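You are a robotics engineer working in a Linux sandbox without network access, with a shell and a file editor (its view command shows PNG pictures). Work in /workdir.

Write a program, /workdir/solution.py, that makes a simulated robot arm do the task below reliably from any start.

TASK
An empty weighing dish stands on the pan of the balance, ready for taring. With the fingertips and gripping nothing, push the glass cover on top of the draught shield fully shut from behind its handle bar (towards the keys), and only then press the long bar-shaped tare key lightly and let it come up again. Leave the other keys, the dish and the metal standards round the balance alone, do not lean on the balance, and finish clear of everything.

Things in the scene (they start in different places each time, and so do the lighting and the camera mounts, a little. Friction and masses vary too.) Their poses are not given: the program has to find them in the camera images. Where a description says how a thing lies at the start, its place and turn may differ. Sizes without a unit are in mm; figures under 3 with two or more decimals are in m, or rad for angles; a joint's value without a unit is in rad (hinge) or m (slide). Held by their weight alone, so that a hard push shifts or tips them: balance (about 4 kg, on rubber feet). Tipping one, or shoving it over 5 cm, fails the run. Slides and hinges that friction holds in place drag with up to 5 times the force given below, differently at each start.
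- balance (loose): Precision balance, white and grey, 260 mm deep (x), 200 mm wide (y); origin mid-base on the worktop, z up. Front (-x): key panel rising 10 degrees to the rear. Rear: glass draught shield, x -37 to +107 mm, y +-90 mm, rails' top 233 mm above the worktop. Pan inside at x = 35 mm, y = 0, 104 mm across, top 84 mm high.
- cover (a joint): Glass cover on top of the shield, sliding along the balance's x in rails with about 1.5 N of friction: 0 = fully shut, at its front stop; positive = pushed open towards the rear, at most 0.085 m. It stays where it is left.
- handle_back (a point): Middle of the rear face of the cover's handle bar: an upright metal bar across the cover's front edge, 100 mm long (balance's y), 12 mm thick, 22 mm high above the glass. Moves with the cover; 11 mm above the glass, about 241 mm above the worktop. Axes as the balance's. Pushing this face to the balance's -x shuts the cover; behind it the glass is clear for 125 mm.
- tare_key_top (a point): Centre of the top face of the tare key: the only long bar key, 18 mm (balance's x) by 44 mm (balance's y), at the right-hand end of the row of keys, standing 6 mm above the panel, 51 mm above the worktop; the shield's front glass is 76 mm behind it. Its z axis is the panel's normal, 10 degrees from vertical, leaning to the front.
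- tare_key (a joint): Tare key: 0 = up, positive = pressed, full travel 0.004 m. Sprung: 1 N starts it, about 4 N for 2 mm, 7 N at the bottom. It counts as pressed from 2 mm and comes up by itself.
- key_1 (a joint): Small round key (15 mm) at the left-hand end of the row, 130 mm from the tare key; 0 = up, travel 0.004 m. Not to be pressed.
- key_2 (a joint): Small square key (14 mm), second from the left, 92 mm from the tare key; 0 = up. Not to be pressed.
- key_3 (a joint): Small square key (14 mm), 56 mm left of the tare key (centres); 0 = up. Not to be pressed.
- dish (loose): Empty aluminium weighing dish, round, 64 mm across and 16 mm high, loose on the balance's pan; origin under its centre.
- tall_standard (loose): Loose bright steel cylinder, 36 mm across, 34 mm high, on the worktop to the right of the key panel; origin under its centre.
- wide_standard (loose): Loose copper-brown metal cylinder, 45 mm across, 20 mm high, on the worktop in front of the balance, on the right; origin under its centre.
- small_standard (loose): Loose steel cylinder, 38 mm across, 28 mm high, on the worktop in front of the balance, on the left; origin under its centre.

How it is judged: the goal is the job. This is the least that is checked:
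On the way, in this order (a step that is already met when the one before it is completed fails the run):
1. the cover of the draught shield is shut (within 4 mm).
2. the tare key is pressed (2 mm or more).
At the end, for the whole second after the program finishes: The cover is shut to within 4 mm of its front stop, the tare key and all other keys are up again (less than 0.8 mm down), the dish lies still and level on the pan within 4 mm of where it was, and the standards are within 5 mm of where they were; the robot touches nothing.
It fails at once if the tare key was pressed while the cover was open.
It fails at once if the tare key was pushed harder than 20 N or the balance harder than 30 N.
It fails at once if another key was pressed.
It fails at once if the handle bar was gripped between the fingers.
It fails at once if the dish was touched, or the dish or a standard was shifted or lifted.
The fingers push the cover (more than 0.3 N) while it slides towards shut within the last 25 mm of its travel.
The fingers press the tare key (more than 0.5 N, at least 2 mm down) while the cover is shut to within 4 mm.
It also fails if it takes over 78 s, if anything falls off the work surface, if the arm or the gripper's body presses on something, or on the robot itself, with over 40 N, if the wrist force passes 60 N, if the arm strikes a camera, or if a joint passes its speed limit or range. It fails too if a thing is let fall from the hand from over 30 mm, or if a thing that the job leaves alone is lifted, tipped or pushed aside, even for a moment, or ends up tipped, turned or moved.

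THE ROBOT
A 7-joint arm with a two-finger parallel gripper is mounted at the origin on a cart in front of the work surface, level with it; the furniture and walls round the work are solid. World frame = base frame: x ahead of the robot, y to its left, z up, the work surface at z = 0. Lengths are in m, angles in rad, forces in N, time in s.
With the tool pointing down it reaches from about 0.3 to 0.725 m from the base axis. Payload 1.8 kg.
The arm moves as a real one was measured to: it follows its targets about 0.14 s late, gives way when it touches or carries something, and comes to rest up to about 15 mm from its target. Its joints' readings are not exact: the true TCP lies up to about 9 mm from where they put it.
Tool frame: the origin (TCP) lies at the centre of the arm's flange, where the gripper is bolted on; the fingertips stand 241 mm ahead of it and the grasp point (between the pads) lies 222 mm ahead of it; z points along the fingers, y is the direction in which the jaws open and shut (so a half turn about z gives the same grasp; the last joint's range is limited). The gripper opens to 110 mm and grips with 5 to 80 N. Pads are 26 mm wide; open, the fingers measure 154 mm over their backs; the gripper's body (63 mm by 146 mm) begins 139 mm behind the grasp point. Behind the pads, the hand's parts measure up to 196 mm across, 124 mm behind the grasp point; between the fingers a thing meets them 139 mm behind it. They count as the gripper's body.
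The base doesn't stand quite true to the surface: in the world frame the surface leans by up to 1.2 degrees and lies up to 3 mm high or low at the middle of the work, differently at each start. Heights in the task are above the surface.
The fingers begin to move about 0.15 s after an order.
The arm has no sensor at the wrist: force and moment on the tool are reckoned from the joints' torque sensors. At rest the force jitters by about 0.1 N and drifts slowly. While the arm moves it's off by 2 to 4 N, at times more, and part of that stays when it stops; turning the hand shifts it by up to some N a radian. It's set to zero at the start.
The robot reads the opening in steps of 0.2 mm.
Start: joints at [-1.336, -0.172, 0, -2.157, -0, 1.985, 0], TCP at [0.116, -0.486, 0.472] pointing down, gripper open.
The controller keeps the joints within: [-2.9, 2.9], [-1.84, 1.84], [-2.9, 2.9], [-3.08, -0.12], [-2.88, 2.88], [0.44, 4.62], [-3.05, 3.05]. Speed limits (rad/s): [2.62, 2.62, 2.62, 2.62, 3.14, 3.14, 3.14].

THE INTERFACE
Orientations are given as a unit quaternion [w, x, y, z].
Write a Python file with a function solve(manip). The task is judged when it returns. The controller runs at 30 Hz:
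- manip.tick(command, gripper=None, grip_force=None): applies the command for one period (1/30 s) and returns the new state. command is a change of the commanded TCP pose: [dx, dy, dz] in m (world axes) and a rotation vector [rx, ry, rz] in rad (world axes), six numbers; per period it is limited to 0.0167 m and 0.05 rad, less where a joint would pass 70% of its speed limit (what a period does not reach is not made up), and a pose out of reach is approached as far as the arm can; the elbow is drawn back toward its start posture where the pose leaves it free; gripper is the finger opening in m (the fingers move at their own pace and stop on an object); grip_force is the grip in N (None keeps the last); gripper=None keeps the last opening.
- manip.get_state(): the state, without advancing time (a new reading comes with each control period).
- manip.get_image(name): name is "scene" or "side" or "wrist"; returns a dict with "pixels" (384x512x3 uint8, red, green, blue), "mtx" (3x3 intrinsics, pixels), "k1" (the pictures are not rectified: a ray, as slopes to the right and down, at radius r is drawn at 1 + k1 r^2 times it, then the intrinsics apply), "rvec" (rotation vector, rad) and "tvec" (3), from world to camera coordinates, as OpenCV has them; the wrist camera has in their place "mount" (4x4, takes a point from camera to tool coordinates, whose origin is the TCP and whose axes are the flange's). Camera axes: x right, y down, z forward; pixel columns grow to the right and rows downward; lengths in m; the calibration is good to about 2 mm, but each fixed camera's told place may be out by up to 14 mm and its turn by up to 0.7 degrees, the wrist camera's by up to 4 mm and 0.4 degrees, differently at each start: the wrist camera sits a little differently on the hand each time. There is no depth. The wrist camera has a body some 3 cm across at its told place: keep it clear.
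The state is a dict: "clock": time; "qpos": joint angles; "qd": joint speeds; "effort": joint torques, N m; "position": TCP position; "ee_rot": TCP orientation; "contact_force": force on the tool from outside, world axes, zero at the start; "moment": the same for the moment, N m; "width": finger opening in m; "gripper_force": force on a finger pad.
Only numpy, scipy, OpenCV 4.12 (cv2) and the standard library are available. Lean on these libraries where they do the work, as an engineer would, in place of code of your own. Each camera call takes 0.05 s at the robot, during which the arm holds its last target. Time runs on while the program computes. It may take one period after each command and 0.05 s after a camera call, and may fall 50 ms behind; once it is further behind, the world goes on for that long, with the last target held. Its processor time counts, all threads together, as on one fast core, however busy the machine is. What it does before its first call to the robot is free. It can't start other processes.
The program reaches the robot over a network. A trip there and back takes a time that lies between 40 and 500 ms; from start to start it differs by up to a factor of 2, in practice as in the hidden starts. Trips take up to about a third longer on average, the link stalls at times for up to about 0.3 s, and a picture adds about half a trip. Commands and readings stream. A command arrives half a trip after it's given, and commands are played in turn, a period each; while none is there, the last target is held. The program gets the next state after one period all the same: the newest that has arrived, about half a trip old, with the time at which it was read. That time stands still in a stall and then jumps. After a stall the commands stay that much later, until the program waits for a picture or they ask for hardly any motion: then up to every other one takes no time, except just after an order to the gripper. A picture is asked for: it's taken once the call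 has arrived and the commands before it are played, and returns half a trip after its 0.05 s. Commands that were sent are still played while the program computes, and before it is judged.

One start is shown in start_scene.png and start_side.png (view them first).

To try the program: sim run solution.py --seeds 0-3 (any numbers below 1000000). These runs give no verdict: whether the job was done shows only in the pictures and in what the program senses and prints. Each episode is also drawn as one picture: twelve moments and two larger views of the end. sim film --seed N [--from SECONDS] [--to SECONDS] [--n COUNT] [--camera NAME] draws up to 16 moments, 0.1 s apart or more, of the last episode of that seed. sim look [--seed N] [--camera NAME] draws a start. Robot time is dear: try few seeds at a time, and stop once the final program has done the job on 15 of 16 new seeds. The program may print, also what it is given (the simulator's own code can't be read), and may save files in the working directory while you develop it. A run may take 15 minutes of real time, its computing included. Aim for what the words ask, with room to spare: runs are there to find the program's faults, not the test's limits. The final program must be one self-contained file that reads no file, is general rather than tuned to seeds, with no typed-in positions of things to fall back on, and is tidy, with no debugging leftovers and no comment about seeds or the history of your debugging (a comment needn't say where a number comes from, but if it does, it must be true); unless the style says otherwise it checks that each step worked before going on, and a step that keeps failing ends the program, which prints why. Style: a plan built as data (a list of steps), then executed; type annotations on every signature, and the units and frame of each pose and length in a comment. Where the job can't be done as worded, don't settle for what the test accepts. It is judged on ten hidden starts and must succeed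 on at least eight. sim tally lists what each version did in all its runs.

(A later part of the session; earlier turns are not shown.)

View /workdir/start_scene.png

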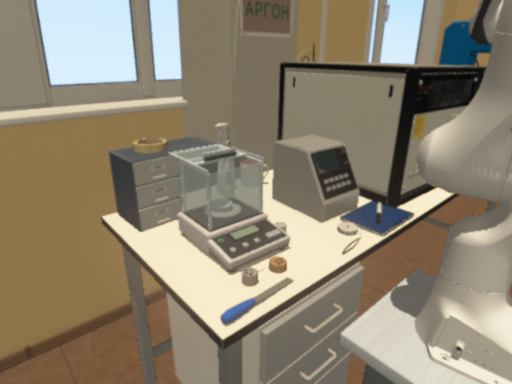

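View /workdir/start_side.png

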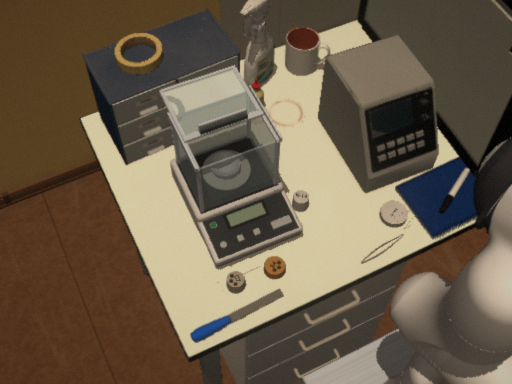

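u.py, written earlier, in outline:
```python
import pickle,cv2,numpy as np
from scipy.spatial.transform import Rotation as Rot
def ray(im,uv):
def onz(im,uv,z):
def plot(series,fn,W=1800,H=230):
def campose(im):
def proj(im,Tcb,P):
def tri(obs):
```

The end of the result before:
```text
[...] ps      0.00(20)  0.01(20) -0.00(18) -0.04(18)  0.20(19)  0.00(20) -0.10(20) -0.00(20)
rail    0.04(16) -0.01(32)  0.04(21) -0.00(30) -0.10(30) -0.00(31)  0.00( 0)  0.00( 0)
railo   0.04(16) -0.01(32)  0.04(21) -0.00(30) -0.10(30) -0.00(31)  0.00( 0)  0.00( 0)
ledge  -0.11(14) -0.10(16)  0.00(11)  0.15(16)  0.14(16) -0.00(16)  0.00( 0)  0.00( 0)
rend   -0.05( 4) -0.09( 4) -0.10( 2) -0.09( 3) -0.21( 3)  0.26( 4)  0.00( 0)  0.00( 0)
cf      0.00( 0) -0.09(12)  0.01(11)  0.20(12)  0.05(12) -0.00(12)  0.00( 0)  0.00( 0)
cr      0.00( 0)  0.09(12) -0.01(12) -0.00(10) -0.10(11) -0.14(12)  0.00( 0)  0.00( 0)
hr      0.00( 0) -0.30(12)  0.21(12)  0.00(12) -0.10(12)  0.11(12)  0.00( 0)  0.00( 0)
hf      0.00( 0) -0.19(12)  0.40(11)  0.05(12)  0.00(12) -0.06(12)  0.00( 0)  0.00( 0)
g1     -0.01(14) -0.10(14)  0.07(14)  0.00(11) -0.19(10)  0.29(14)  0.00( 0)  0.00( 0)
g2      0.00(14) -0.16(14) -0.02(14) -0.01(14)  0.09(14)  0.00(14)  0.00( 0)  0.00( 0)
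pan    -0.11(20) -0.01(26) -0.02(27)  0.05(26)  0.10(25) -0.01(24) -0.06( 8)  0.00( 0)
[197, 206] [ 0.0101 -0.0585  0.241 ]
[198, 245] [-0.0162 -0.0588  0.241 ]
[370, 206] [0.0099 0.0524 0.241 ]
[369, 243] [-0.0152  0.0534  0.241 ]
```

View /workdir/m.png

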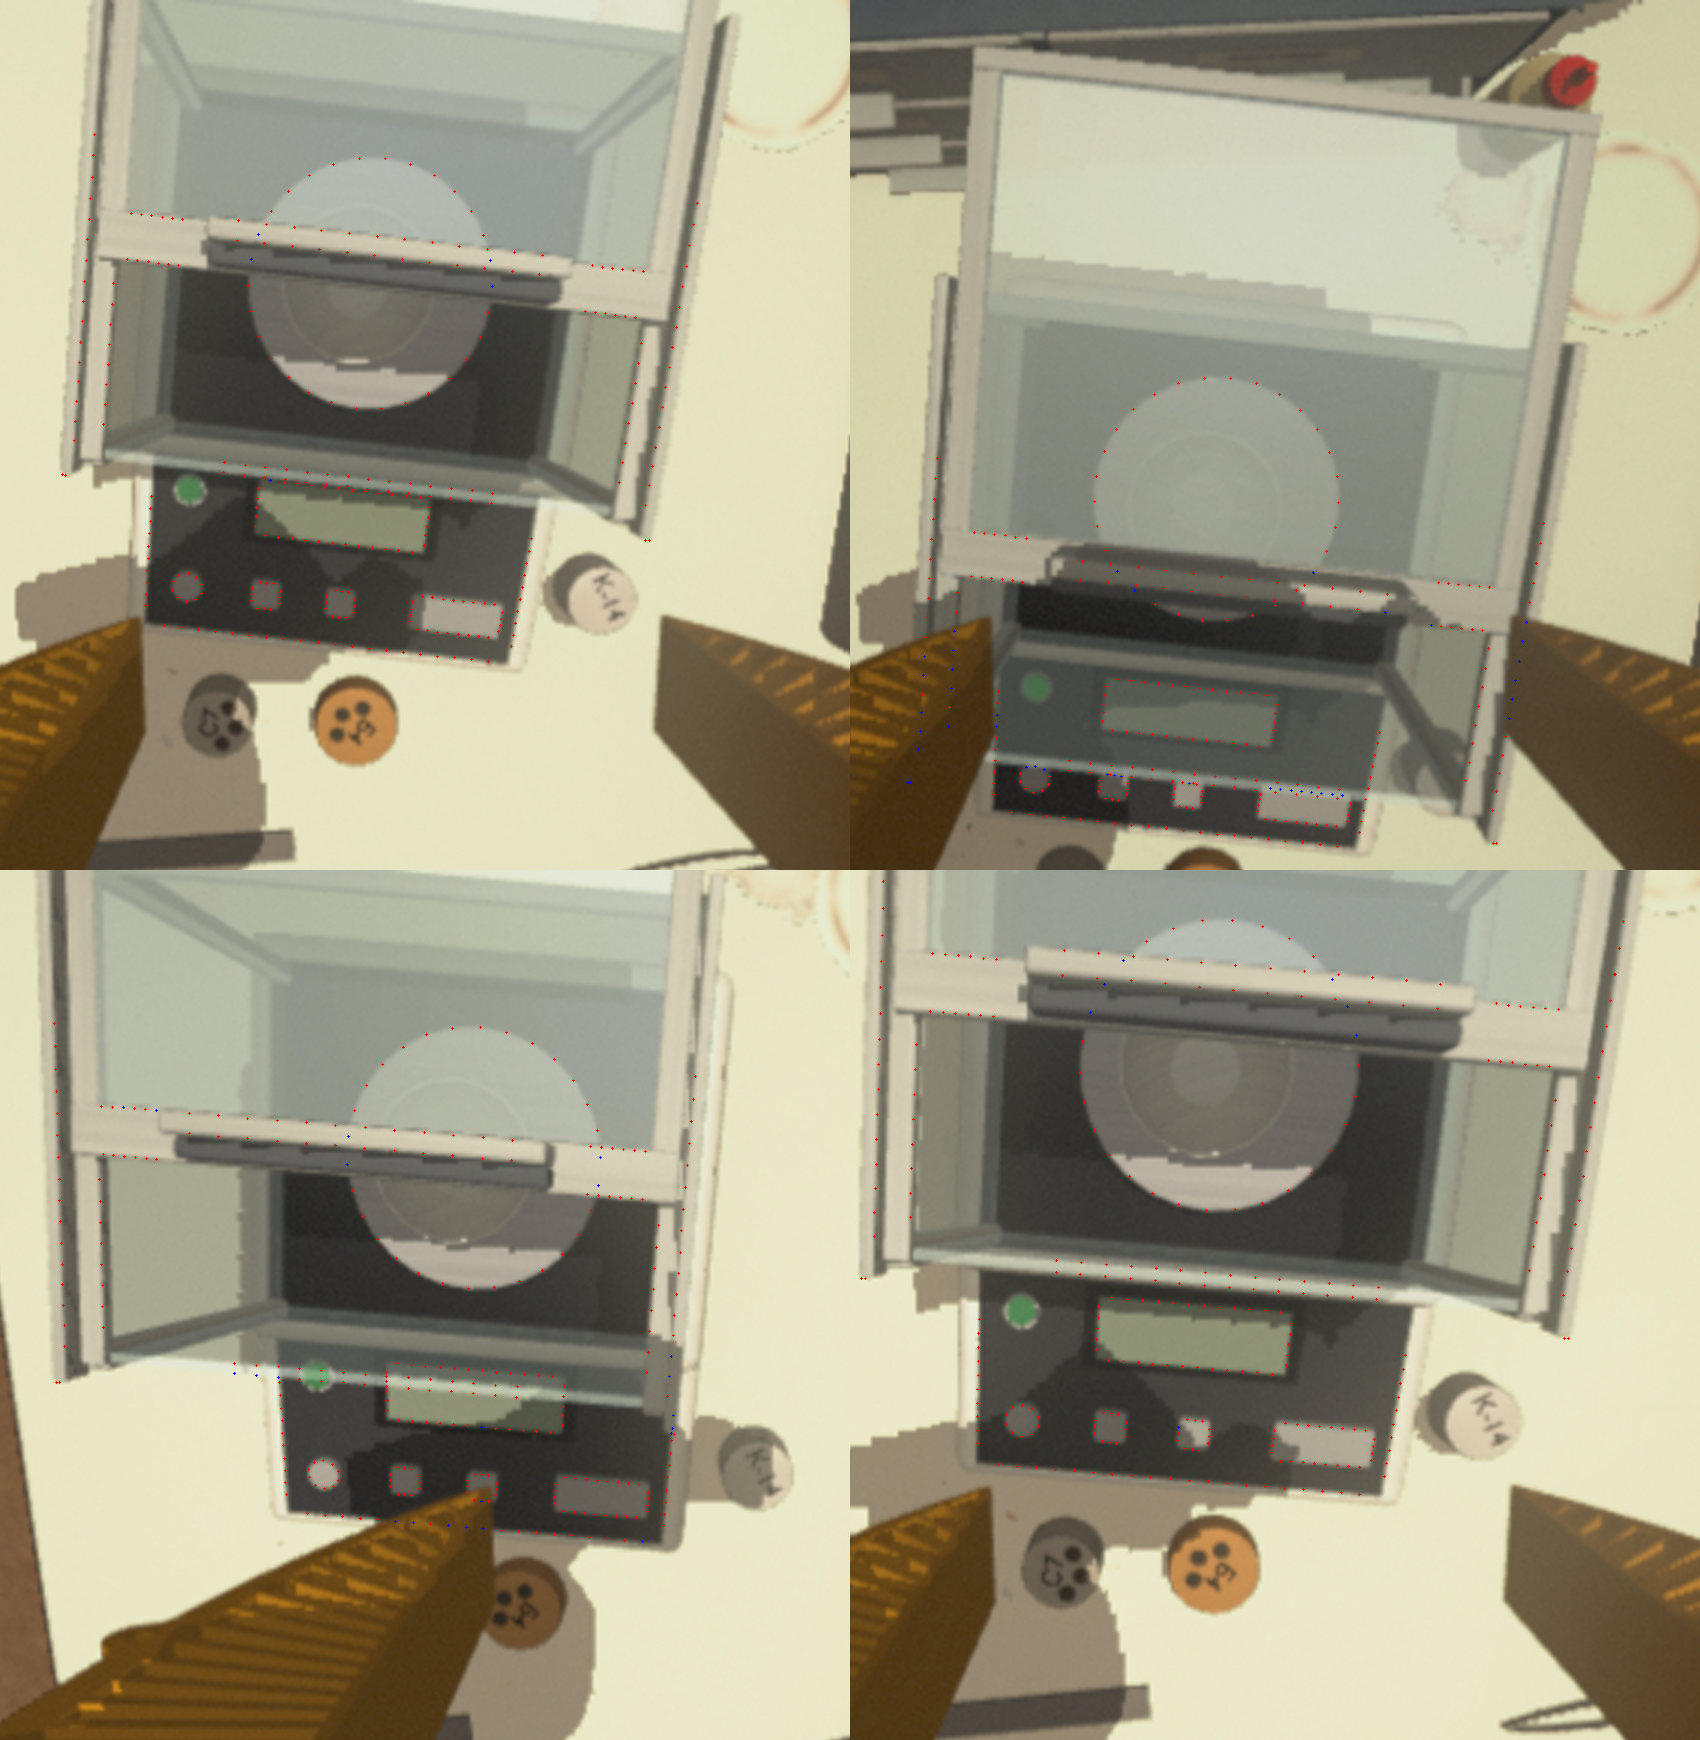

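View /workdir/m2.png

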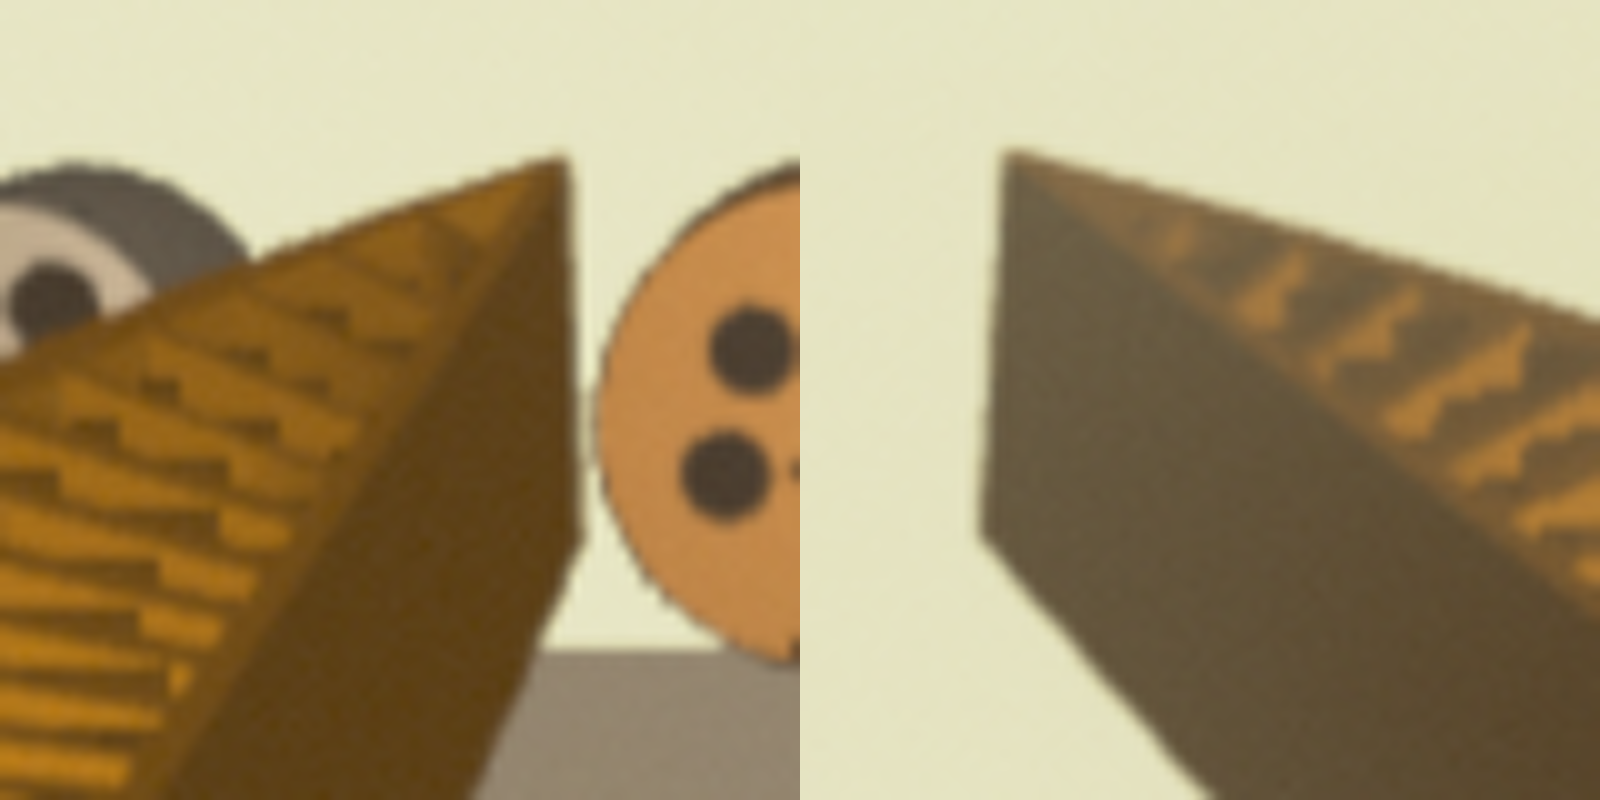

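```bash
cd /workdir; python3 -c "
from u import *
log,ims,fx=pickle.load(open('d/p1.pkl','rb'));im=ims[7]
for x,uvs in ((.0101,([196,205.3],[165,215.7],[140,227.8],[370,204.6],[400,212],[429,221.7])),(-.0157,([197.7,244],[193,256],[187,269],[367.6,243.5],[380,257.5],[391,269]))):
  for uv in uvs:
    d=im['mount'][:3,:3]@ray(im,[uv])[0];o=im['mount'][:3,3];print(uv,(o+d*(x-o[0])/d[0]+[.0028,.003,0])*1e3)
"
cat > solution.py <<'E'
"""Shut the cover of a balance's draught shield, then press its tare key.

The side camera finds the key panel roughly. The wrist camera, its place corrected on
the fingertips, fits an edge model of the balance and measures the cover's opening.
Both contacts are made with the shut fingertips and are ended by force.

Units are m, rad, N and s unless a comment says otherwise. Frames:
  world    the robot's base: x ahead, y left, z up
  tool     origin at the flange, z along the fingers, y along the jaws' travel
  balance  origin mid-base on the worktop, x to the rear, y left, z up
  camera   x right, y down, z forward
A pose "a from b" is a 4x4 matrix that takes points from frame b to frame a.
"""
from __future__ import annotations

from dataclasses import dataclass
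from typing import Any, Callable

import cv2
import numpy as np
from scipy.ndimage import map_coordinates
from scipy.optimize import least_squares
from scipy.spatial.transform import Rotation

Array = np.ndarray
X, Y, Z = np.eye(3)

# ---- Robot ------------------------------------------------------------------------
PERIOD = 1 / 30                  # s
TIME_LIMIT = 78.0                # s
TIP = 0.241 * Z                  # m, tool frame: middle of the fingertips' edge
FINGER_HALF_WIDTH = 0.013        # m, along tool x
FINGER_TAPER = 0.29              # m of tool y per m of tool z, on a finger's back
OPEN, SHUT = 0.110, 0.0          # m, finger openings
TRAVEL_SPEED = 0.16              # m/s, mean speed of a free move
TURN_SPEED = 0.55                # rad/s, mean speed of a free turn
SERVO_GAIN = 3.0                 # 1/s
SERVO_SPEED = 0.04               # m/s, fastest correction
SWING_RADIUS = 0.37              # m from the base axis: keeps the hand off the furniture
SWING_HEIGHT = 0.34              # m, world z of the fingertips in the swing

# ---- Balance (m, balance frame) -----------------------------------------------------
PANEL_SLOPE = np.radians(10)
PANEL_UP = np.array([np.cos(PANEL_SLOPE), 0, np.sin(PANEL_SLOPE)])   # unit vectors
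PANEL_NORMAL = np.cross(PANEL_UP, Y)
KEY_ROW = np.array([-0.113, 0, 0.051])      # level with the keys' tops, at y = 0
TARE_KEY = KEY_ROW - 0.060 * Y              # centre of the key's top face
PANEL_CENTRE = np.array([-0.093, 0, 0.050])
COVER_FRONT = -0.037                        # x of the shut cover's front edge
HANDLE_BACK = COVER_FRONT + 0.012           # x of the shut cover's handle, rear face
GLASS_TOP = 0.230                           # z
HANDLE_TOP = 0.252                          # z
COVER_TRAVEL = 0.085
# Outlines on the panel: (from, to) up the slope from the key row, (from, to) in y,
# and height above the keys' tops.
FASCIA = (-0.0243, 0.062, -0.0903, 0.0903, -0.006)
DISPLAY = (0.0297, 0.0569, -0.040, 0.040, -0.0023)
KEYS = [(-0.009, 0.009, -0.082, -0.038, 0.0), (-0.007, 0.007, -0.011, 0.003, 0.0),
        (-0.007, 0.007, 0.025, 0.039, 0.0), (-0.007, 0.007, 0.063, 0.077, 0.0)]

# ---- The job (fingertip places in m, balance frame) ---------------------------------
LOOKOUT = np.array([-0.102, 0, 0.320])      # above everything; panel and cover in view
PUSH_HEIGHT = GLASS_TOP + 0.009
HOVER_HEIGHT = HANDLE_TOP + 0.028
HANDLE_GAP = 0.018               # m between finger and handle on the way down
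SHUT_TOLERANCE = 0.002           # m, largest measured opening that counts as shut
SEATING_FORCE = 2.5              # N above the cover's sliding friction
PUSH_FORCE_LIMIT = 11.0          # N; much more at this height would rock the balance
KEY_GAP = 0.010                  # m above the key where the press begins
PRESS_FORCE = 6.0                # N; the key counts from 4 N and bottoms at 7 N
BUMP_FORCE = 7.0                 # N of change in free motion that means a collision


class StepFailed(Exception):
    """A step did not reach its aim; the message says why."""


def require(condition: bool, reason: str) -> None:
    if not condition:
        raise StepFailed(reason)


def make_pose(rotation: Rotation, position: Array) -> Array:
    """Pose from a rotation and a position (m) in the parent frame."""
    pose = np.eye(4)
    pose[:3, :3], pose[:3, 3] = rotation.as_matrix(), position
    return pose


def transform(pose: Array, points: Array) -> Array:
    """Points (m) in a pose's own frame, taken to its parent frame."""
    return points @ pose[:3, :3].T + pose[:3, 3]


def turn_about(centre: Array, rotvec: Array) -> Array:
    """Pose that turns by rotvec (rad) about centre (m), both in one frame."""
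    rotation = Rotation.from_rotvec(rotvec)
    return make_pose(rotation, centre - rotation.apply(centre))


def pointing_down(yaw: float, lean: float = 0.0) -> Rotation:
    """Tool orientation with tool x at heading yaw and the flange leaning back (rad)."""
    return Rotation.from_euler("ZYX", [yaw, -lean, np.pi])


# ==== Edge models ====================================================================
# A model is an (n, 3, 3) array. Each sample holds a point (m), the edge's direction,
# and the direction towards the edge's brighter side, all in the model's frame.

def edge(start: Array, end: Array, brighter: Array, count: int) -> Array:
    """Samples along a straight edge from start to end (m, model frame)."""
    start, end = np.asarray(start), np.asarray(end)
    along = (end - start) / np.linalg.norm(end - start)
    return np.array([[start + share * (end - start), along, brighter]
                     for share in (np.arange(count) + 0.5) / count])


def disc(centre: Array, axis: Array, radius: float, count: int) -> Array:
    """Rim of a bright disc (m, balance frame) that is spanned by axis and y."""
    angles = np.linspace(0, 2 * np.pi, count, endpoint=False)[:, None]
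    outward = np.cos(angles) * axis + np.sin(angles) * Y
    along = np.cos(angles) * Y - np.sin(angles) * axis
    return np.stack([centre + radius * outward, along, -outward], axis=1)


def corners(outline: tuple[float, ...]) -> Array:
    """An outline's corners (m, balance frame), starting front right, front left."""
    low, high, right, left, height = outline
    return np.array([KEY_ROW + up * PANEL_UP + y * Y + height * PANEL_NORMAL
                     for up, y in ((low, right), (low, left), (high, left), (high, right))])


def patch(outline: tuple[float, ...], across: int, up: int) -> Array:
    """Edges (balance frame) of a bright rectangle on the panel."""
    a, b, c, d = corners(outline)
    return np.vstack([edge(a, b, PANEL_UP, across), edge(b, c, -Y, up),
                      edge(c, d, -PANEL_UP, across), edge(d, a, Y, up)])


def panel_edges() -> Array:
    """Keys, display and the border of the dark fascia (balance frame)."""
    a, b, c, d = corners(FASCIA)
    return np.vstack([patch(KEYS[0], 8, 3), patch(KEYS[1], 3, 3), patch(KEYS[2], 3, 3),
                      disc(KEY_ROW + 0.070 * Y, PANEL_UP, 0.0075, 10), patch(DISPLAY, 12, 5),
                      edge(a, b, -PANEL_UP, 20), edge(b, c, Y, 10), edge(d, a, -Y, 10)])


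def rail_edges() -> Array:
    """Inner edges of the cover's rails and of the ledges below them (balance frame)."""
    return np.vstack([edge([-0.032, side * y, z], [rear, side * y, z], side * Y, count)
                      for side in (1, -1)
                      for y, z, rear, count in ((0.0861, 0.233, 0.060, 18),
                                                (0.0794, 0.2244, 0.010, 8))])


def front_glass_edges() -> Array:
    """The two sides of the front glass's bright top edge (balance frame)."""
    return np.vstack([edge([x, -0.045, 0.2221], [x, 0.045, 0.2221], brighter, 16)
                      for x, brighter in ((-0.0360, X), (-0.0329, -X))])


def cover_edges() -> Array:
    """The shut cover's front strip, beside the handle, and the handle's top."""
    lines = [(x, 0.2315, side * 0.058, side * 0.076, brighter) for side in (1, -1)
             for x, brighter in ((0.0, X), (0.0129, -X))]
    lines += [(0.0119, HANDLE_TOP, -0.045, 0.045, -X), (0.0069, HANDLE_TOP, -0.045, 0.045, X)]
    return np.vstack([edge([COVER_FRONT + x, y0, z], [COVER_FRONT + x, y1, z], brighter, 8)
                      for x, z, y0, y1, brighter in lines])


def finger_edges(width: float) -> Array:
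    """Outline of the fingers' ends (tool frame) at an opening of width (m)."""
    parts = []
    for outward in (Y, -Y):
        end = TIP + outward * width / 2
        near, far = end + FINGER_HALF_WIDTH * X, end - FINGER_HALF_WIDTH * X
        back = FINGER_TAPER * outward - Z
        parts += [edge(near - 0.002 * X, far + 0.002 * X, -outward, 14),
                  edge(near + 0.003 * back, near + 0.030 * back, X, 10),
                  edge(far - 0.003 * Z, far - 0.030 * Z, -X, 10)]
    return np.vstack(parts)


PANEL, RAILS, FRONT_GLASS, COVER = panel_edges(), rail_edges(), front_glass_edges(), cover_edges()
PAN = disc(np.array([0.0338, 0, 0.084]), X, 0.052, 30)


# ==== Vision =========================================================================

class View:
    """A picture and its camera; camera is the pose parent from camera (m)."""

    def __init__(self, image: dict[str, Any], camera: Array, channels: slice = slice(3)) -> None:
        grey = image["pixels"][..., channels].astype(np.float32).mean(axis=2)
        self.brightness = np.log(grey + 20)      # logarithmic, so that shade keeps contrast
        self.matrix, self.k1 = np.asarray(image["mtx"]), image["k1"]
        self.from_parent = np.linalg.inv(camera)

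    def project(self, points: Array) -> Array:
        """Pixels of points (m, parent frame) in an array of any shape."""
        local = transform(self.from_parent, points)
        slopes = local[..., :2] / local[..., 2:]
        slopes = slopes * (1 + self.k1 * np.sum(slopes ** 2, axis=-1, keepdims=True))
        return slopes @ self.matrix[:2, :2].T + self.matrix[:2, 2]

    def sample(self, pixels: Array) -> Array:
        return map_coordinates(self.brightness, [pixels[..., 1], pixels[..., 0]],
                               order=1, mode="nearest")

    def locate(self, model: Array, pose: Array) -> tuple[Array, Array]:
        """Pixels of a model at pose (parent from model), and normals to the bright side."""
        points = model[:, 0]
        pixels, along, brighter = (self.project(transform(pose, p)) for p in (
            points, points + 1e-3 * model[:, 1], points + 1e-3 * model[:, 2]))
        normals = (along - pixels)[:, ::-1] * [1, -1]
        sense = np.sign(np.sum(normals * (brighter - pixels), axis=1))
        return pixels, normals * (sense / np.linalg.norm(normals, axis=1))[:, None]

    def contrast(self, pixels: Array, normals: Array) -> Array:
        """Rise in brightness across pixels, along normals."""
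        return self.sample(pixels + normals) - self.sample(pixels - normals)

    def support(self, model: Array, pose: Array) -> Array:
        """For each sample of a model at pose, how plain its edge is: -1 to 1."""
        return np.tanh(self.contrast(*self.locate(model, pose)) / 0.25)

    def find_edges(self, model: Array, pose: Array, reach: float) -> tuple[Array, Array, Array]:
        """Strongest edges within reach (px) of a model: pixels, normals, which were found."""
        pixels, normals = self.locate(model, pose)
        offsets = np.arange(-reach, reach + 0.01, 0.25)
        profile = self.contrast(pixels[:, None] + offsets[:, None] * normals[:, None],
                                normals[:, None])
        best, peak = profile.argmax(axis=1), profile.max(axis=1)
        found = (peak > 0.06) & (best > 0) & (best < len(offsets) - 1)
        weights = np.maximum(profile - 0.7 * peak[:, None], 1e-9)
        weights *= np.abs(offsets - offsets[best, None]) <= 1.25
        centres = weights @ offsets / weights.sum(axis=1)
        return pixels + centres[:, None] * normals, normals, found


def fit_edges(view: View, model: Array, guess: Array, pivot: Array, spread: Array,
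              reaches: tuple[float, ...]) -> tuple[Array, float]:
    """Refine guess (parent from model); return it with the share of edges that agree.

    spread is the guess's uncertainty in the model frame: three shifts (m) and three turns
    (rad) about pivot (m). reaches are the search ranges (px) of successive rounds.
    """
    def pose_at(change: Array) -> Array:
        shift, turn = np.split(change * spread, 2)
        return guess @ make_pose(Rotation.identity(), shift) @ turn_about(pivot, turn)

    def misfit(change: Array, pixels: Array, normals: Array, found: Array) -> Array:
        drawn = view.project(transform(pose_at(change), model[found, 0]))
        return np.sum((drawn - pixels[found]) * normals[found], axis=1)

    change = np.zeros(6)
    for reach in reaches:
        edges = view.find_edges(model, pose_at(change), reach)
        change = least_squares(lambda c: np.r_[misfit(c, *edges), 0.5 * c], change,
                               loss="cauchy", f_scale=reach / 4, max_nfev=8, ftol=1e-3).x
    return pose_at(change), float(np.sum(np.abs(misfit(change, *edges)) < 0.8) / len(model))


def find_panel(view: View, centre: Array, radius: float, yaws: Array) -> tuple[Array, float]:
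    """Match a drawing of the key panel to a top-down remap of the picture.

    Searches a square of half-side radius (m) about centre (m, world x and y) at the given
    yaws (rad). Returns the level pose world from balance, and the correlation.
    """
    cell, fine = 0.002, 4                        # m per pixel; oversampling of the drawing
    half = np.array([0.048, 0.094])              # m, balance x and y: the drawing's half-size
    shape = np.round(2 * half / cell).astype(int)
    drawing = np.full(shape * fine, 1.0, np.float32)
    for outline, tone in [(FASCIA, 0.0), (DISPLAY, 0.6)] + [(key, 0.8) for key in KEYS]:
        spots = (corners(outline)[:, :2] - PANEL_CENTRE[:2] + half) / cell * fine
        cv2.fillConvexPoly(drawing, np.round(spots[:, ::-1]).astype(np.int32), tone)
    drawing = cv2.resize(drawing, None, fx=1 / fine, fy=1 / fine, interpolation=cv2.INTER_AREA)
    drawing = cv2.GaussianBlur(drawing, (0, 0), 0.8)

    steps = np.arange(-radius, radius + cell / 2, cell)
    gx, gy = np.meshgrid(steps + centre[0], steps + centre[1], indexing="ij")
    pixels = view.project(np.dstack([gx, gy, np.full_like(gx, PANEL_CENTRE[2])]))
    top_down = cv2.remap(view.brightness, pixels.astype(np.float32), None, cv2.INTER_LINEAR,
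                         borderValue=float(view.brightness.mean()))
    middle = (len(steps) - 1) / 2

    def match(yaw: float) -> tuple[Array, float]:
        warp = cv2.getRotationMatrix2D((middle, middle), -np.degrees(yaw), 1)
        turned = cv2.warpAffine(top_down, warp, top_down.shape, borderMode=cv2.BORDER_REPLICATE)
        _, score, _, spot = cv2.minMaxLoc(cv2.matchTemplate(turned, drawing, cv2.TM_CCOEFF_NORMED))
        offset = (np.array(spot[::-1]) + (shape - 1) / 2 - middle) * cell - PANEL_CENTRE[:2]
        rotation = Rotation.from_rotvec(yaw * Z)
        return make_pose(rotation, np.r_[centre, 0] + rotation.apply(np.r_[offset, 0])), score

    return max(map(match, yaws), key=lambda result: result[1])


def correct_mount(image: dict[str, Any], width: float) -> Array:
    """The pose tool from camera, shifted so the fingers (open by width, m) are where seen."""
    told = np.asarray(image["mount"])
    view = View(image, told, channels=slice(2, 3))       # the orange fingers are dark in blue
    model = finger_edges(width)
    shifts = np.arange(-0.006, 0.0061, 0.001)
    guess = max((make_pose(Rotation.identity(), x * X + y * Y) for x in shifts for y in shifts),
                key=lambda pose: view.support(model, pose).sum())
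    seen, share = fit_edges(view, model, guess, TIP, np.repeat([0.003, 1e-5], 3), (4, 2.5, 2))
    require(share > 0.5, f"the fingertips are not clear in the wrist picture ({share:.2f})")
    return np.linalg.inv(seen) @ told


def fit_balance(view: View, rough: Array) -> Array:
    """The full pose world from balance, from a rough one; the cover must be open."""
    yaw = np.arctan2(rough[1, 0], rough[0, 0])
    pose, _ = find_panel(view, transform(rough, PANEL_CENTRE)[:2], 0.16,
                         yaw + np.radians(np.arange(-10, 10.1, 2)))
    spread = np.array([0.01, 0.01, 0.01, 0.005, 0.005, 0.05])
    pose, _ = fit_edges(view, PANEL, pose, PANEL_CENTRE, spread, (4, 2.5))
    for model, axis in ((RAILS, X), (FRONT_GLASS, Y)):
        leans = [pose @ turn_about(PANEL_CENTRE, angle * axis)
                 for angle in np.radians(np.arange(-2.5, 2.51, 0.1))]
        pose = leans[np.argmax([view.support(model, lean).sum() for lean in leans])]
    pose, share = fit_edges(view, np.vstack([PANEL, PAN, RAILS, FRONT_GLASS]), pose,
                            PANEL_CENTRE, spread, (2.5, 2))
    require(share > 0.6, f"the balance's edges do not fit the wrist picture ({share:.2f})")
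    return pose


def refit_balance(view: View, known: Array) -> Array:
    """The pose world from balance, from an earlier one whose lean is kept."""
    spread = np.array([0.005, 0.005, 0.005, 1e-4, 1e-4, 0.02])
    pose, _ = fit_edges(view, PANEL, known, PANEL_CENTRE, spread, (5, 2.5))
    pose, share = fit_edges(view, np.vstack([PANEL, PAN, RAILS]), pose, PANEL_CENTRE, spread, (2,))
    require(share > 0.6, f"the balance is not where it was ({share:.2f} of its edges fit)")
    return pose


def measure_opening(view: View, balance: Array) -> float:
    """The cover's opening (m); balance is the pose world from balance."""
    openings = np.arange(-0.005, COVER_TRAVEL + 0.005, 0.0004)
    models = np.repeat(COVER[None], len(openings), axis=0)
    models[:, :, 0, 0] += openings[:, None]
    scores = view.support(models.reshape(-1, 3, 3), balance).reshape(len(openings), -1).mean(axis=1)
    require(scores.max() > 0.3, f"the cover's handle is not to be seen ({scores.max():.2f})")
    return float(openings[scores.argmax()])


# ==== Arm ============================================================================

class Arm:
    """Moves the fingertips. Places are of the tips' middle, in m, in the world frame."""

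    def __init__(self, manip: Any) -> None:
        self.manip = manip
        self.state = manip.get_state()
        self.fresh = True                        # the last period brought a new reading
        self.aim, self.rotation = self.tip, self.tool_rotation     # as commanded
        self.aims, self.tips, self.forces = [self.aim], [self.tip], [np.zeros(3)]
        self.lag = 15                            # periods from a command to its reading

    @property
    def tool_rotation(self) -> Rotation:
        return Rotation.from_quat(self.state["ee_rot"], scalar_first=True)

    @property
    def tool(self) -> Array:
        """Measured pose world from tool."""
        return make_pose(self.tool_rotation, self.state["position"])

    @property
    def tip(self) -> Array:
        return transform(self.tool, TIP)

    def force(self, periods: int = 5) -> Array:
        """Force on the tool (N, world axes), averaged over the last periods."""
        return np.mean(self.forces[-periods:], axis=0)

    def send(self, aim: Array, rotation: Rotation, gripper: float | None = None) -> None:
        """Command a place and an orientation (and an opening, m) for one period."""
        shift = aim - rotation.apply(TIP) - (self.aim - self.rotation.apply(TIP))
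        turn = (rotation * self.rotation.inv()).as_rotvec()
        state = self.manip.tick(np.r_[shift, turn], gripper=gripper)
        self.fresh = state["clock"] > self.state["clock"]
        self.state, self.aim, self.rotation = state, aim, rotation
        self.aims.append(aim)
        self.tips.append(self.tip)
        self.forces.append(np.asarray(state["contact_force"]))

    def hold(self, periods: int) -> None:
        for _ in range(periods):
            self.send(self.aim, self.rotation)

    def set_fingers(self, width: float) -> None:
        """Order an opening (m) without waiting for it."""
        self.send(self.aim, self.rotation, width)

    def follow(self, path: Callable[[float], tuple[Array, Rotation]], duration: float) -> None:
        """Run smoothly through path(0..1), a place and an orientation, in duration (s)."""
        for share in np.linspace(0, 1, max(int(duration / PERIOD), 12) + 1)[1:]:
            self.send(*path(share * share * (3 - 2 * share)))

    def move(self, place: Array, rotation: Rotation, speed: float = TRAVEL_SPEED) -> None:
        """Go straight to a place and an orientation at a mean speed (m/s)."""
        start, first = self.aim, self.rotation
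        turn = (rotation * first.inv()).as_rotvec()
        self.follow(lambda s: (start + s * (place - start), Rotation.from_rotvec(s * turn) * first),
                    max(np.linalg.norm(place - start) / speed, np.linalg.norm(turn) / TURN_SPEED))

    def measure_lag(self) -> None:
        """Set the lag to the delay that best maps the commands so far on the readings."""
        aims, tips = np.diff(self.aims, axis=0), np.diff(self.tips, axis=0)
        self.lag = max(range(4, 36), key=lambda n: np.sum(aims[:-n] * tips[n:]))

    def correction(self, place: Array) -> Array:
        """One period's step (m) towards place, allowing for commands still on their way."""
        expected = self.tip + self.aim - self.aims[-self.lag]
        velocity = SERVO_GAIN * (place - expected) * self.fresh
        return PERIOD * velocity / max(1.0, np.linalg.norm(velocity) / SERVO_SPEED)

    def settle(self, place: Array, tolerance: Array | float) -> None:
        """Servo the measured tips to within tolerance (m, per world axis) of place."""
        self.hold(self.lag // 2)
        unloaded = self.force(10)
        for _ in range(int(6.0 / PERIOD)):
            self.send(self.aim + self.correction(place), self.rotation)
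            require(np.linalg.norm(self.force() - unloaded) < BUMP_FORCE, "the hand met something")
            if np.all(np.abs(np.array(self.tips[-5:]) - place) < tolerance):
                return
        raise StepFailed(f"the fingertips stay {np.round((self.tip - place) * 1e3, 1)} mm off")

    def advance(self, point: Array, direction: Array, speed: float) -> None:
        """One period at speed (m/s) along the line through point, servoing across it."""
        across = self.correction(point + direction * ((self.tip - point) @ direction))
        across -= direction * (across @ direction)
        self.send(self.aim + across + direction * speed * PERIOD * self.fresh, self.rotation)

    def come_to_rest(self) -> None:
        self.hold(self.lag)
        for _ in range(int(2.0 / PERIOD)):
            self.hold(1)
            if self.fresh and np.ptp(self.tips[-6:], axis=0).max() < 0.0005:
                return

    def picture(self, name: str) -> dict[str, Any]:
        image = self.manip.get_image(name)
        self.state = self.manip.get_state()
        return image


# ==== The job ========================================================================

@dataclass
class Job:
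    """The arm and what has been measured so far."""
    arm: Arm
    balance: Array | None = None     # pose world from balance
    mount: Array | None = None       # pose tool from wrist camera
    opening: float | None = None     # m, the cover's opening

    def place(self, point: Array) -> Array:
        """A point (m) of the balance frame in the world frame."""
        return transform(self.balance, point)

    def direction(self, vector: Array) -> Array:
        """A direction of the balance frame in world axes."""
        return self.balance[:3, :3] @ vector

    def hand(self, lean: float) -> Rotation:
        """World orientation of a hand square to the balance, leaning to its front (rad)."""
        return Rotation.from_matrix(self.balance[:3, :3]) * pointing_down(0, lean)

    def look(self) -> dict[str, Any]:
        """Go to the lookout and take a wrist picture between the open fingers."""
        self.arm.set_fingers(OPEN)
        self.arm.move(self.place(LOOKOUT), self.hand(PANEL_SLOPE))
        self.arm.come_to_rest()
        return self.arm.picture("wrist")

    def inspect(self) -> None:
        """Measure the balance's place and the cover's opening afresh."""
        self.opening = None
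        view = View(self.look(), self.arm.tool @ self.mount)
        self.balance = refit_balance(view, self.balance)
        self.opening = measure_opening(view, self.balance)

    def shut_fingers_at(self, point: Array, lean: float) -> None:
        """Shut the fingers on the way to point (m, balance frame), and check they are empty."""
        self.arm.set_fingers(SHUT)
        self.arm.move(self.place(point), self.hand(lean))
        self.arm.settle(self.place(point), 0.006)
        for _ in range(int(2.0 / PERIOD)):
            if self.arm.state["width"] < 0.002:
                return
            self.arm.hold(1)
        raise StepFailed("the fingers do not shut")


def find_balance(job: Job) -> None:
    """Search all the work surface within the arm's reach, in the side camera's picture."""
    image = job.arm.picture("side")
    camera = np.linalg.inv(make_pose(Rotation.from_rotvec(image["rvec"]), image["tvec"]))
    job.balance, score = find_panel(View(image, camera), 0.5 * X[:2], 0.40,
                                    np.radians(np.arange(-60, 61, 4)))
    require(score > 0.55, f"no key panel in the side picture (best match {score:.2f})")


def swing_to_balance(job: Job) -> None:
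    """Draw the hand in and up, and swing it round the base to face the balance."""
    arm = job.arm
    first, last = (np.arctan2(p[1], p[0]) for p in (arm.aim, job.place(LOOKOUT)))

    def arc(share: float) -> tuple[Array, Rotation]:
        bearing = first + share * (last - first)
        place = SWING_RADIUS * (np.cos(bearing) * X + np.sin(bearing) * Y) + SWING_HEIGHT * Z
        return place, pointing_down(bearing)

    arm.move(*arc(0), speed=0.12)
    arm.follow(arc, abs(last - first) / TURN_SPEED)
    arm.come_to_rest()
    arm.measure_lag()
    require(np.linalg.norm(arm.tip - arm.aim) < 0.03, "the arm did not follow the swing")


def survey(job: Job) -> None:
    """Correct the wrist camera's place, then measure the balance and its cover."""
    image = job.look()
    job.mount = correct_mount(image, job.arm.state["width"])
    view = View(image, job.arm.tool @ job.mount)
    job.balance = fit_balance(view, job.balance)
    job.opening = measure_opening(view, job.balance)


def push_to_stop(arm: Arm, stop: Array, forward: Array) -> None:
    """Push along forward (world unit vector) until the cover seats near stop (m, world)."""
    unloaded = arm.force(10)
    sliding = []                                 # N, the push on the last stretch
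    while True:
        push = (unloaded - arm.force()) @ forward
        left = (stop - arm.tip) @ forward
        if 0.004 < left < 0.020:
            sliding.append(push)
        if left < 0.004 and sliding and push > np.median(sliding) + SEATING_FORCE:
            return
        if push > PUSH_FORCE_LIMIT or left < -0.006 or (arm.aim - stop) @ forward > 0.035:
            return
        expected = left - (arm.aim - arm.aims[-arm.lag]) @ forward
        arm.advance(stop, forward, np.clip(1.2 * expected, 0.005, 0.022))


def shut_cover(job: Job) -> None:
    """Lower the fingertips behind the handle, push it to its stop, and look at the result."""
    arm = job.arm
    if job.opening is None:
        job.inspect()
    stop = np.array([HANDLE_BACK + FINGER_HALF_WIDTH, 0, PUSH_HEIGHT])       # balance frame
    behind = stop + (job.opening + HANDLE_GAP) * X
    job.shut_fingers_at(np.r_[behind[:2], HOVER_HEIGHT], 0.0)
    try:
        arm.settle(job.place(behind), np.array([0.006, 0.006, 0.002]))
        job.opening = None
        push_to_stop(arm, job.place(stop), job.direction(-X))
    finally:
        arm.move(arm.tip + job.direction(0.012 * X + 0.003 * Z), arm.rotation, speed=0.05)
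        arm.move(arm.aim + job.direction(0.055 * Z), arm.rotation, speed=0.10)
    job.inspect()
    require(job.opening < SHUT_TOLERANCE, f"the cover is {job.opening * 1e3:.1f} mm open")


def press_key(arm: Arm, key: Array, inward: Array) -> None:
    """Press along inward (world unit vector) on the key whose top is at key (m, world)."""
    unloaded = arm.force(10)
    while (unloaded - arm.force(3)) @ inward < PRESS_FORCE:
        require((arm.tip - key) @ inward < 0.011, "the fingertips did not meet the key")
        require((arm.aim - key) @ inward < 0.035, "the arm does not follow the press")
        arm.advance(key, inward, 0.004)
    arm.hold(arm.lag)
    depth = (arm.tip - key) @ inward
    force = (unloaded - arm.force()) @ inward
    print(f"tare key: {force:.1f} N, {depth * 1e3:.1f} mm below its top as seen")
    require(depth > 0, "something stopped the fingertips above the key")


def press_tare(job: Job) -> None:
    """Come down along the panel's normal, press the key, and let it up again."""
    arm = job.arm
    outward = job.direction(PANEL_NORMAL)
    try:
        job.shut_fingers_at(TARE_KEY + 0.040 * PANEL_NORMAL, PANEL_SLOPE)
        arm.settle(job.place(TARE_KEY + KEY_GAP * PANEL_NORMAL), 0.003)
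        press_key(arm, job.place(TARE_KEY), -outward)
    finally:
        arm.move(arm.aim + 0.04 * outward, arm.rotation, speed=0.06)
        arm.move(job.place(TARE_KEY + 0.20 * PANEL_NORMAL), arm.rotation)


def finish_clear(job: Job) -> None:
    """End at the lookout, and see that the cover is still shut."""
    job.inspect()
    require(job.opening < SHUT_TOLERANCE, f"the cover is {job.opening * 1e3:.1f} mm open")


@dataclass(frozen=True)
class Step:
    name: str
    action: Callable[[Job], None]    # checks its own result, and raises StepFailed
    tries: int
    duration: float                  # s that a try may need


PLAN = [
    Step("find the balance", find_balance, 3, 2.0),
    Step("swing to the balance", swing_to_balance, 1, 7.0),
    Step("survey the balance", survey, 3, 5.0),
    Step("shut the cover", shut_cover, 3, 20.0),
    Step("press the tare key", press_tare, 2, 15.0),
    Step("finish clear", finish_clear, 2, 4.0),
]


def run_step(step: Step, job: Job) -> bool:
    """Try a step until it works, or its tries or the time are used up."""
    for attempt in range(1, step.tries + 1):
        if job.arm.state["clock"] + step.duration > TIME_LIMIT:
            print(f"{step.name}: too little time is left")
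            return False
        try:
            step.action(job)
            return True
        except StepFailed as failure:
            print(f"{step.name}, try {attempt} of {step.tries}: {failure}")
    return False


def solve(manip: Any) -> None:
    job = Job(Arm(manip))
    for step in PLAN:
        if not run_step(step, job):
            print(f"Stopped: could not {step.name}.")
            return
    print(f"Done: the cover is shut (seen at {job.opening * 1e3:.1f} mm) and the balance tared.")
E
cat > t1.py <<'E'
from u import *
import solution as S,time
log,ims,fx=pickle.load(open('d/p1.pkl','rb'))
def show(T): return np.r_[T[:3,3]*1e3,Rot.from_matrix(T[:3,:3]).as_euler('xyz',degrees=True)].round(1)
t=time.process_time();B,s=S.find_panel(S.View(fx['side'],campose(fx['side'])),np.array([.5,0]),.4,np.radians(np.arange(-60,61,4)));print(show(B),s,time.process_time()-t)
for i,im in enumerate(ims[:8]):
  try:
    t=time.process_time();m=S.correct_mount(im,im['s']['width']);print(i,(m-im['mount'])[:3,3]*1e3,end=' ')
    v=S.View(im,campose(im)@np.linalg.inv(im['mount'])@m);P=S.fit_balance(v,B);print(show(P),S.measure_opening(v,P),time.process_time()-t)
  except S.StepFailed as e: print(e)
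E
python3 t1.py
```

```text
[196, 205.3] [ 12.9    -56.4748 242.9872]
[165, 215.7] [ 12.9    -70.5601 218.7643]
[140, 227.8] [ 12.9    -77.9622 196.1104]
[370, 204.6] [ 12.9     56.2829 243.7618]
[400, 212] [ 12.9     68.6175 225.5664]
[429, 221.7] [ 12.9     76.5861 205.5656]
[197.7, 244] [-12.9    -56.0444 241.4105]
[193, 256] [-12.9    -55.6784 221.0251]
[187, 269] [-12.9    -55.8478 202.5136]
[367.6, 243.5] [-12.9     55.6494 241.4787]
[380, 257.5] [-12.9     55.7477 217.878 ]
[391, 269] [-12.9     56.2657 201.6778]
[578.9  72.7   0.    0.    0.   -8. ] 0.6522464752197266 0.13497409000000005
0 [1.3867 3.395  1.4767] the cover's handle is not to be seen (0.24)
1 [1.4013 3.4336 1.6237] [589.2  86.    1.6  -0.1   0.2  -5.7] 0.06100000000000003 0.0693629
2 [1.3075 3.5153 0.7839] [588.9  86.6   2.2  -0.    0.3  -5.7] 0.06100000000000003 0.06732480000000018
3 [1.3373 3.417  1.5864] [589.5  85.1   1.6  -0.2   0.3  -5.7] 0.06100000000000003 0.07058710000000001
4 [1.3646 3.4307 1.5542] [588.5  87.4   1.6   0.2   0.3  -5.6] 0.06100000000000003 0.07314631999999999
5 [1.4078 3.4298 1.6025] [589.1  86.2   1.9   0.    0.1  -5.6] 0.06140000000000003 0.07505923000000014
6 [1.3735 3.4157 1.5118] the balance's edges do not fit the wrist picture (0.57)
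7 [1.3287 3.5196 1.9018] the balance's edges do not fit the wrist picture (0.53)
```

```bash
cd /workdir; sed -i 's/^FINGER_TAPER = 0.29 /FINGER_TAPER = 0.70 /; s/near + 0.030 \* back/near + 0.020 * back/; s/end = TIP + outward \* width \/ 2/end = TIP + outward * (width \/ 2 + 0.0005)/' solution.py
cat > t2.py <<'E'
from u import *
import solution as S,time
log,ims,fx=pickle.load(open('d/p1.pkl','rb'))
def show(T): return np.r_[T[:3,3]*1e3,Rot.from_matrix(T[:3,:3]).as_euler('xyz',degrees=True)].round(1)
for f in ['start_side.png']+[f'pics/look_{i}.png' for i in range(5,11)]:
    im=dict(fx['side']);im['pixels']=cv2.imread(f)[...,::-1].copy()
    B,s=S.find_panel(S.View(im,campose(im)),np.array([.5,0]),.4,np.radians(np.arange(-60,61,4)))
    c=proj(im,np.linalg.inv(campose(im))@B,S.PANEL_CENTRE);cv2.circle(im['pixels'],tuple(np.int32(c)),35,(128,128,128),-1)
    B2,s2=S.find_panel(S.View(im,campose(im)),np.array([.5,0]),.4,np.radians(np.arange(-60,61,4)));print(show(B),s,s2)
E
python3 t1.py; python3 t2.py
cat > mkdev.sh <<'E'
#!/bin/bash
# dev.py = solution.py plus a recorder
cat solution.py > dev.py; cat >> dev.py <<'P'

_solve=solve
def solve(manip):
    import pickle,time,os
    rec={'ticks':[],'ims':[],'ev':[]}
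    class M:
        def get_state(s): return manip.get_state()
        def tick(s,c,gripper=None,grip_force=None):
            st=manip.tick(c,gripper=gripper,grip_force=grip_force);rec['ticks'].append((np.array(c),st));return st
        def get_image(s,n):
            im=manip.get_image(n);rec['ims'].append(dict(im,s=manip.get_state(),name=n));return im
    G=globals()
    def wrap(n):
        f=G[n]
        def g(*a):
            k=len(rec['ticks']);r=None
            try: r=f(*a);return r
            finally:
                rec['ev'].append((n,k,len(rec['ticks']),[x for x in a if isinstance(x,np.ndarray)],r))
                if n=='run_step':
                    j=a[1];print('%.1f %s lag %d open %s'%(j.arm.state['clock'],a[0].name,j.arm.lag,j.opening and round(j.opening*1e3,1)),np.r_[j.balance[:3,3]*1e3,Rotation.from_matrix(j.balance[:3,:3]).as_euler('xyz',degrees=True)].round(1).tolist())
        G[n]=g
    old={n:G[n] for n in ('run_step','push_to_stop','press_key','fit_balance','refit_balance','correct_mount','measure_opening')}
    for n in old: wrap(n)
    try: _solve(M())
    finally:
        G.update(old)
        fn='/workdir/d/r_%d.pkl'%int(abs(rec['ims'][0]['tvec'][0])*1e6);print(fn);pickle.dump(rec,open(fn,'wb'))
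P
E
chmod +x mkdev.sh
```

```text
[578.9  72.7   0.    0.    0.   -8. ] 0.6522464752197266 0.13962952000000006
0 [ 2.4488  3.2403 -0.2871] the cover's handle is not to be seen (0.24)
1 [ 2.4236  3.2649 -0.2125] [590.2  86.1   3.5  -0.1   0.2  -5.7] 0.06100000000000003 0.06820885000000021
2 [ 2.5039  3.3511 -0.8376] [590.   86.7   3.8  -0.    0.3  -5.7] 0.06100000000000003 0.06849336000000017
3 [ 2.4535  3.2353 -0.2435] [590.6  85.3   3.4  -0.2   0.3  -5.7] 0.06100000000000003 0.06740166999999997
4 [ 2.4215  3.2598 -0.2054] [589.5  87.6   3.3   0.2   0.3  -5.6] 0.06100000000000003 0.06804689999999991
5 [ 2.4372  3.2683 -0.1834] [590.1  86.3   3.6   0.    0.1  -5.6] 0.06140000000000003 0.06861749000000006
6 [ 2.4401  3.2583 -0.2363] the balance's edges do not fit the wrist picture (0.57)
7 [2.4125 3.3412 0.1052] the balance's edges do not fit the wrist picture (0.53)
[541.6  65.9   0.    0.    0.   -8. ] 0.6762053966522217 0.44704630970954895
[578.9  72.7   0.    0.    0.   -8. ] 0.6518425941467285 0.4247485101222992
[514.1  82.    0.    0.    0.  -28. ] 0.7477664351463318 0.4181353747844696
[538.  -3.   0.   0.   0.   0.] 0.6832209229469299 0.40897953510284424
[546.6 191.6   0.    0.    0.  -16. ] 0.6786143779754639 0.41164731979370117
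[567.7  22.3   0.    0.    0.   -4. ] 0.642608642578125 0.4302164614200592
[551.9  22.7   0.    0.    0.  -12. ] 0.5607792735099792 0.4186747968196869
```

```bash
cd /workdir; python3 - <<'E'
s=open('solution.py').read()
def rep(a,b):
    global s
    assert s.count(a)==1,a
    s=s.replace(a,b)
rep('''        grey = image["pixels"][..., channels].astype(np.float32).mean(axis=2)
        self.brightness = np.log(grey + 20)      # logarithmic, so that shade keeps contrast
''','''        # The pedestal keeps the noise in dark areas from counting as contrast.
        self.brightness = image["pixels"][..., channels].astype(np.float32).mean(axis=2) + 20
''')
rep('''        self.from_parent = np.linalg.inv(camera)
''','''        self.position, self.from_parent = camera[:3, 3], np.linalg.inv(camera)
''')
rep('''    def contrast(self, pixels: Array, normals: Array) -> Array:
        """Rise in brightness across pixels, along normals."""
        return self.sample(pixels + normals) - self.sample(pixels - normals)

''','')
rep('''        return np.tanh(self.contrast(*self.locate(model, pose)) / 0.25)
''','''        pixels, normals = self.locate(model, pose)
        return np.tanh(4 * np.log(self.sample(pixels + normals) / self.sample(pixels - normals)))
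''')
rep('''        profile = self.contrast(pixels[:, None] + offsets[:, None] * normals[:, None],
                                normals[:, None])
''','''        bright, dark = (self.sample(pixels[:, None] + (offsets[:, None] + side) * normals[:, None])
                        for side in (1, -1))
        profile = (bright - dark) / bright.mean(axis=1, keepdims=True)
''')
a=s.index('def find_panel');b=s.index('def correct_mount')
s=s[:a]+'''def draw_panel(sight: Array) -> Array:
    """The key panel as a top-down remap shows it to a camera looking along sight (balance axes).

    Rows run along the balance's x and columns along its y, centred on PANEL_CENTRE.
    """
    fine = 4                                     # oversampling
    drawing = np.ones(np.round(2 * PANEL_HALF_SIZE / MAP_CELL).astype(int) * fine, np.float32)
    for outline, tone in [(FASCIA, 0.0), (DISPLAY, 0.6)] + [(key, 0.8) for key in KEYS]:
        spots = corners(outline) - PANEL_CENTRE
        spots = spots[:, :2] - spots[:, 2:] * sight[:2] / sight[2] + PANEL_HALF_SIZE
        cv2.fillConvexPoly(drawing, np.int32(spots[:, ::-1] / MAP_CELL * fine), tone)
    drawing = cv2.resize(drawing, None, fx=1 / fine, fy=1 / fine, interpolation=cv2.INTER_AREA)
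    return cv2.GaussianBlur(drawing, (0, 0), 0.8)


def find_panel(view: View, centre: Array, radius: float, yaws: Array) -> tuple[Array, float]:
    """Match a drawing of the key panel to a top-down remap of the picture.

    Searches a square of half-side radius (m) about centre (m, world x and y) at the given
    yaws (rad). Returns the level pose world from balance, and the correlation.
    """
    steps = np.arange(-radius, radius + MAP_CELL / 2, MAP_CELL)
    xs, ys = np.meshgrid(steps + centre[0], steps + centre[1], indexing="ij")
    pixels = view.project(np.dstack([xs, ys, np.full_like(xs, PANEL_CENTRE[2])]))
    top_down = np.log(view.sample(pixels))       # logarithmic, so that shade keeps its contrast
    sight = np.r_[centre, PANEL_CENTRE[2]] - view.position
    middle = (len(steps) - 1) / 2

    def match(yaw: float) -> tuple[Array, float]:
        rotation = Rotation.from_rotvec(yaw * Z)
        drawing = draw_panel(rotation.inv().apply(sight))
        warp = cv2.getRotationMatrix2D((middle, middle), -np.degrees(yaw), 1)
        turned = cv2.warpAffine(top_down, warp, top_down.shape, borderMode=cv2.BORDER_REPLICATE)
        _, score, _, spot = cv2.minMaxLoc(cv2.matchTemplate(turned, drawing, cv2.TM_CCOEFF_NORMED))
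        cells = np.array(spot[::-1]) + (np.array(drawing.shape) - 1) / 2 - middle
        origin = np.r_[cells * MAP_CELL - PANEL_CENTRE[:2], 0]
        return make_pose(rotation, np.r_[centre, 0] + rotation.apply(origin)), score

    return max(map(match, yaws), key=lambda result: result[1])


'''+s[b:]
rep('''PANEL_CENTRE = np.array([-0.093, 0, 0.050])
''','''PANEL_CENTRE = np.array([-0.098, 0, 0.048])
PANEL_HALF_SIZE = np.array([0.042, 0.094])  # x and y of the area that is searched for
MAP_CELL = 0.002                            # per pixel of a top-down remap
''')
open('solution.py','w').write(s)
E
python3 t1.py; python3 t2.py
```

```text
[578.8  79.7   0.    0.    0.   -4. ] 0.8260972499847412 0.1586605590000001
0 [ 2.5175  3.2013 -0.9376] the cover's handle is not to be seen (0.24)
1 [ 2.5257  3.2075 -0.8987] [590.3  86.2   4.5  -0.1   0.2  -5.7] 0.06100000000000003 0.07140578000000009
2 [ 2.5666  3.3026 -1.4212] [590.2  86.7   4.6  -0.    0.3  -5.7] 0.06100000000000003 0.07214792000000014
3 [ 2.5869  3.2219 -0.769 ] [590.9  85.4   4.2  -0.1   0.3  -5.6] 0.06100000000000003 0.07555266000000005
4 [ 2.5282  3.2029 -0.9016] [589.6  87.6   4.4   0.1   0.3  -5.7] 0.060600000000000036 0.07569712000000006
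5 [ 2.5343  3.2059 -0.896 ] [590.2  86.4   4.6  -0.    0.2  -5.7] 0.06100000000000003 0.07189859999999992
6 [ 2.5414  3.1901 -0.9657] the balance's edges do not fit the wrist picture (0.56)
7 [ 2.5105  3.2484 -0.7273] the balance's edges do not fit the wrist picture (0.53)
[546.8  67.1   0.    0.    0.   -8. ] 0.9132788777351379 0.4664795696735382
[578.8  79.7   0.    0.    0.   -4. ] 0.8259074091911316 0.46462705731391907
[515.   81.5   0.    0.    0.  -28. ] 0.8418684601783752 0.44932618737220764
[541.  -3.   0.   0.   0.   0.] 0.8635686039924622 0.46342968940734863
[547.6 191.3   0.    0.    0.  -16. ] 0.8408253788948059 0.4589157700538635
[570.7  22.1   0.    0.    0.   -4. ] 0.9088963866233826 0.43877023458480835
[549.7  30.4   0.    0.    0.   -8. ] 0.8055457472801208 0.4513465464115143
```

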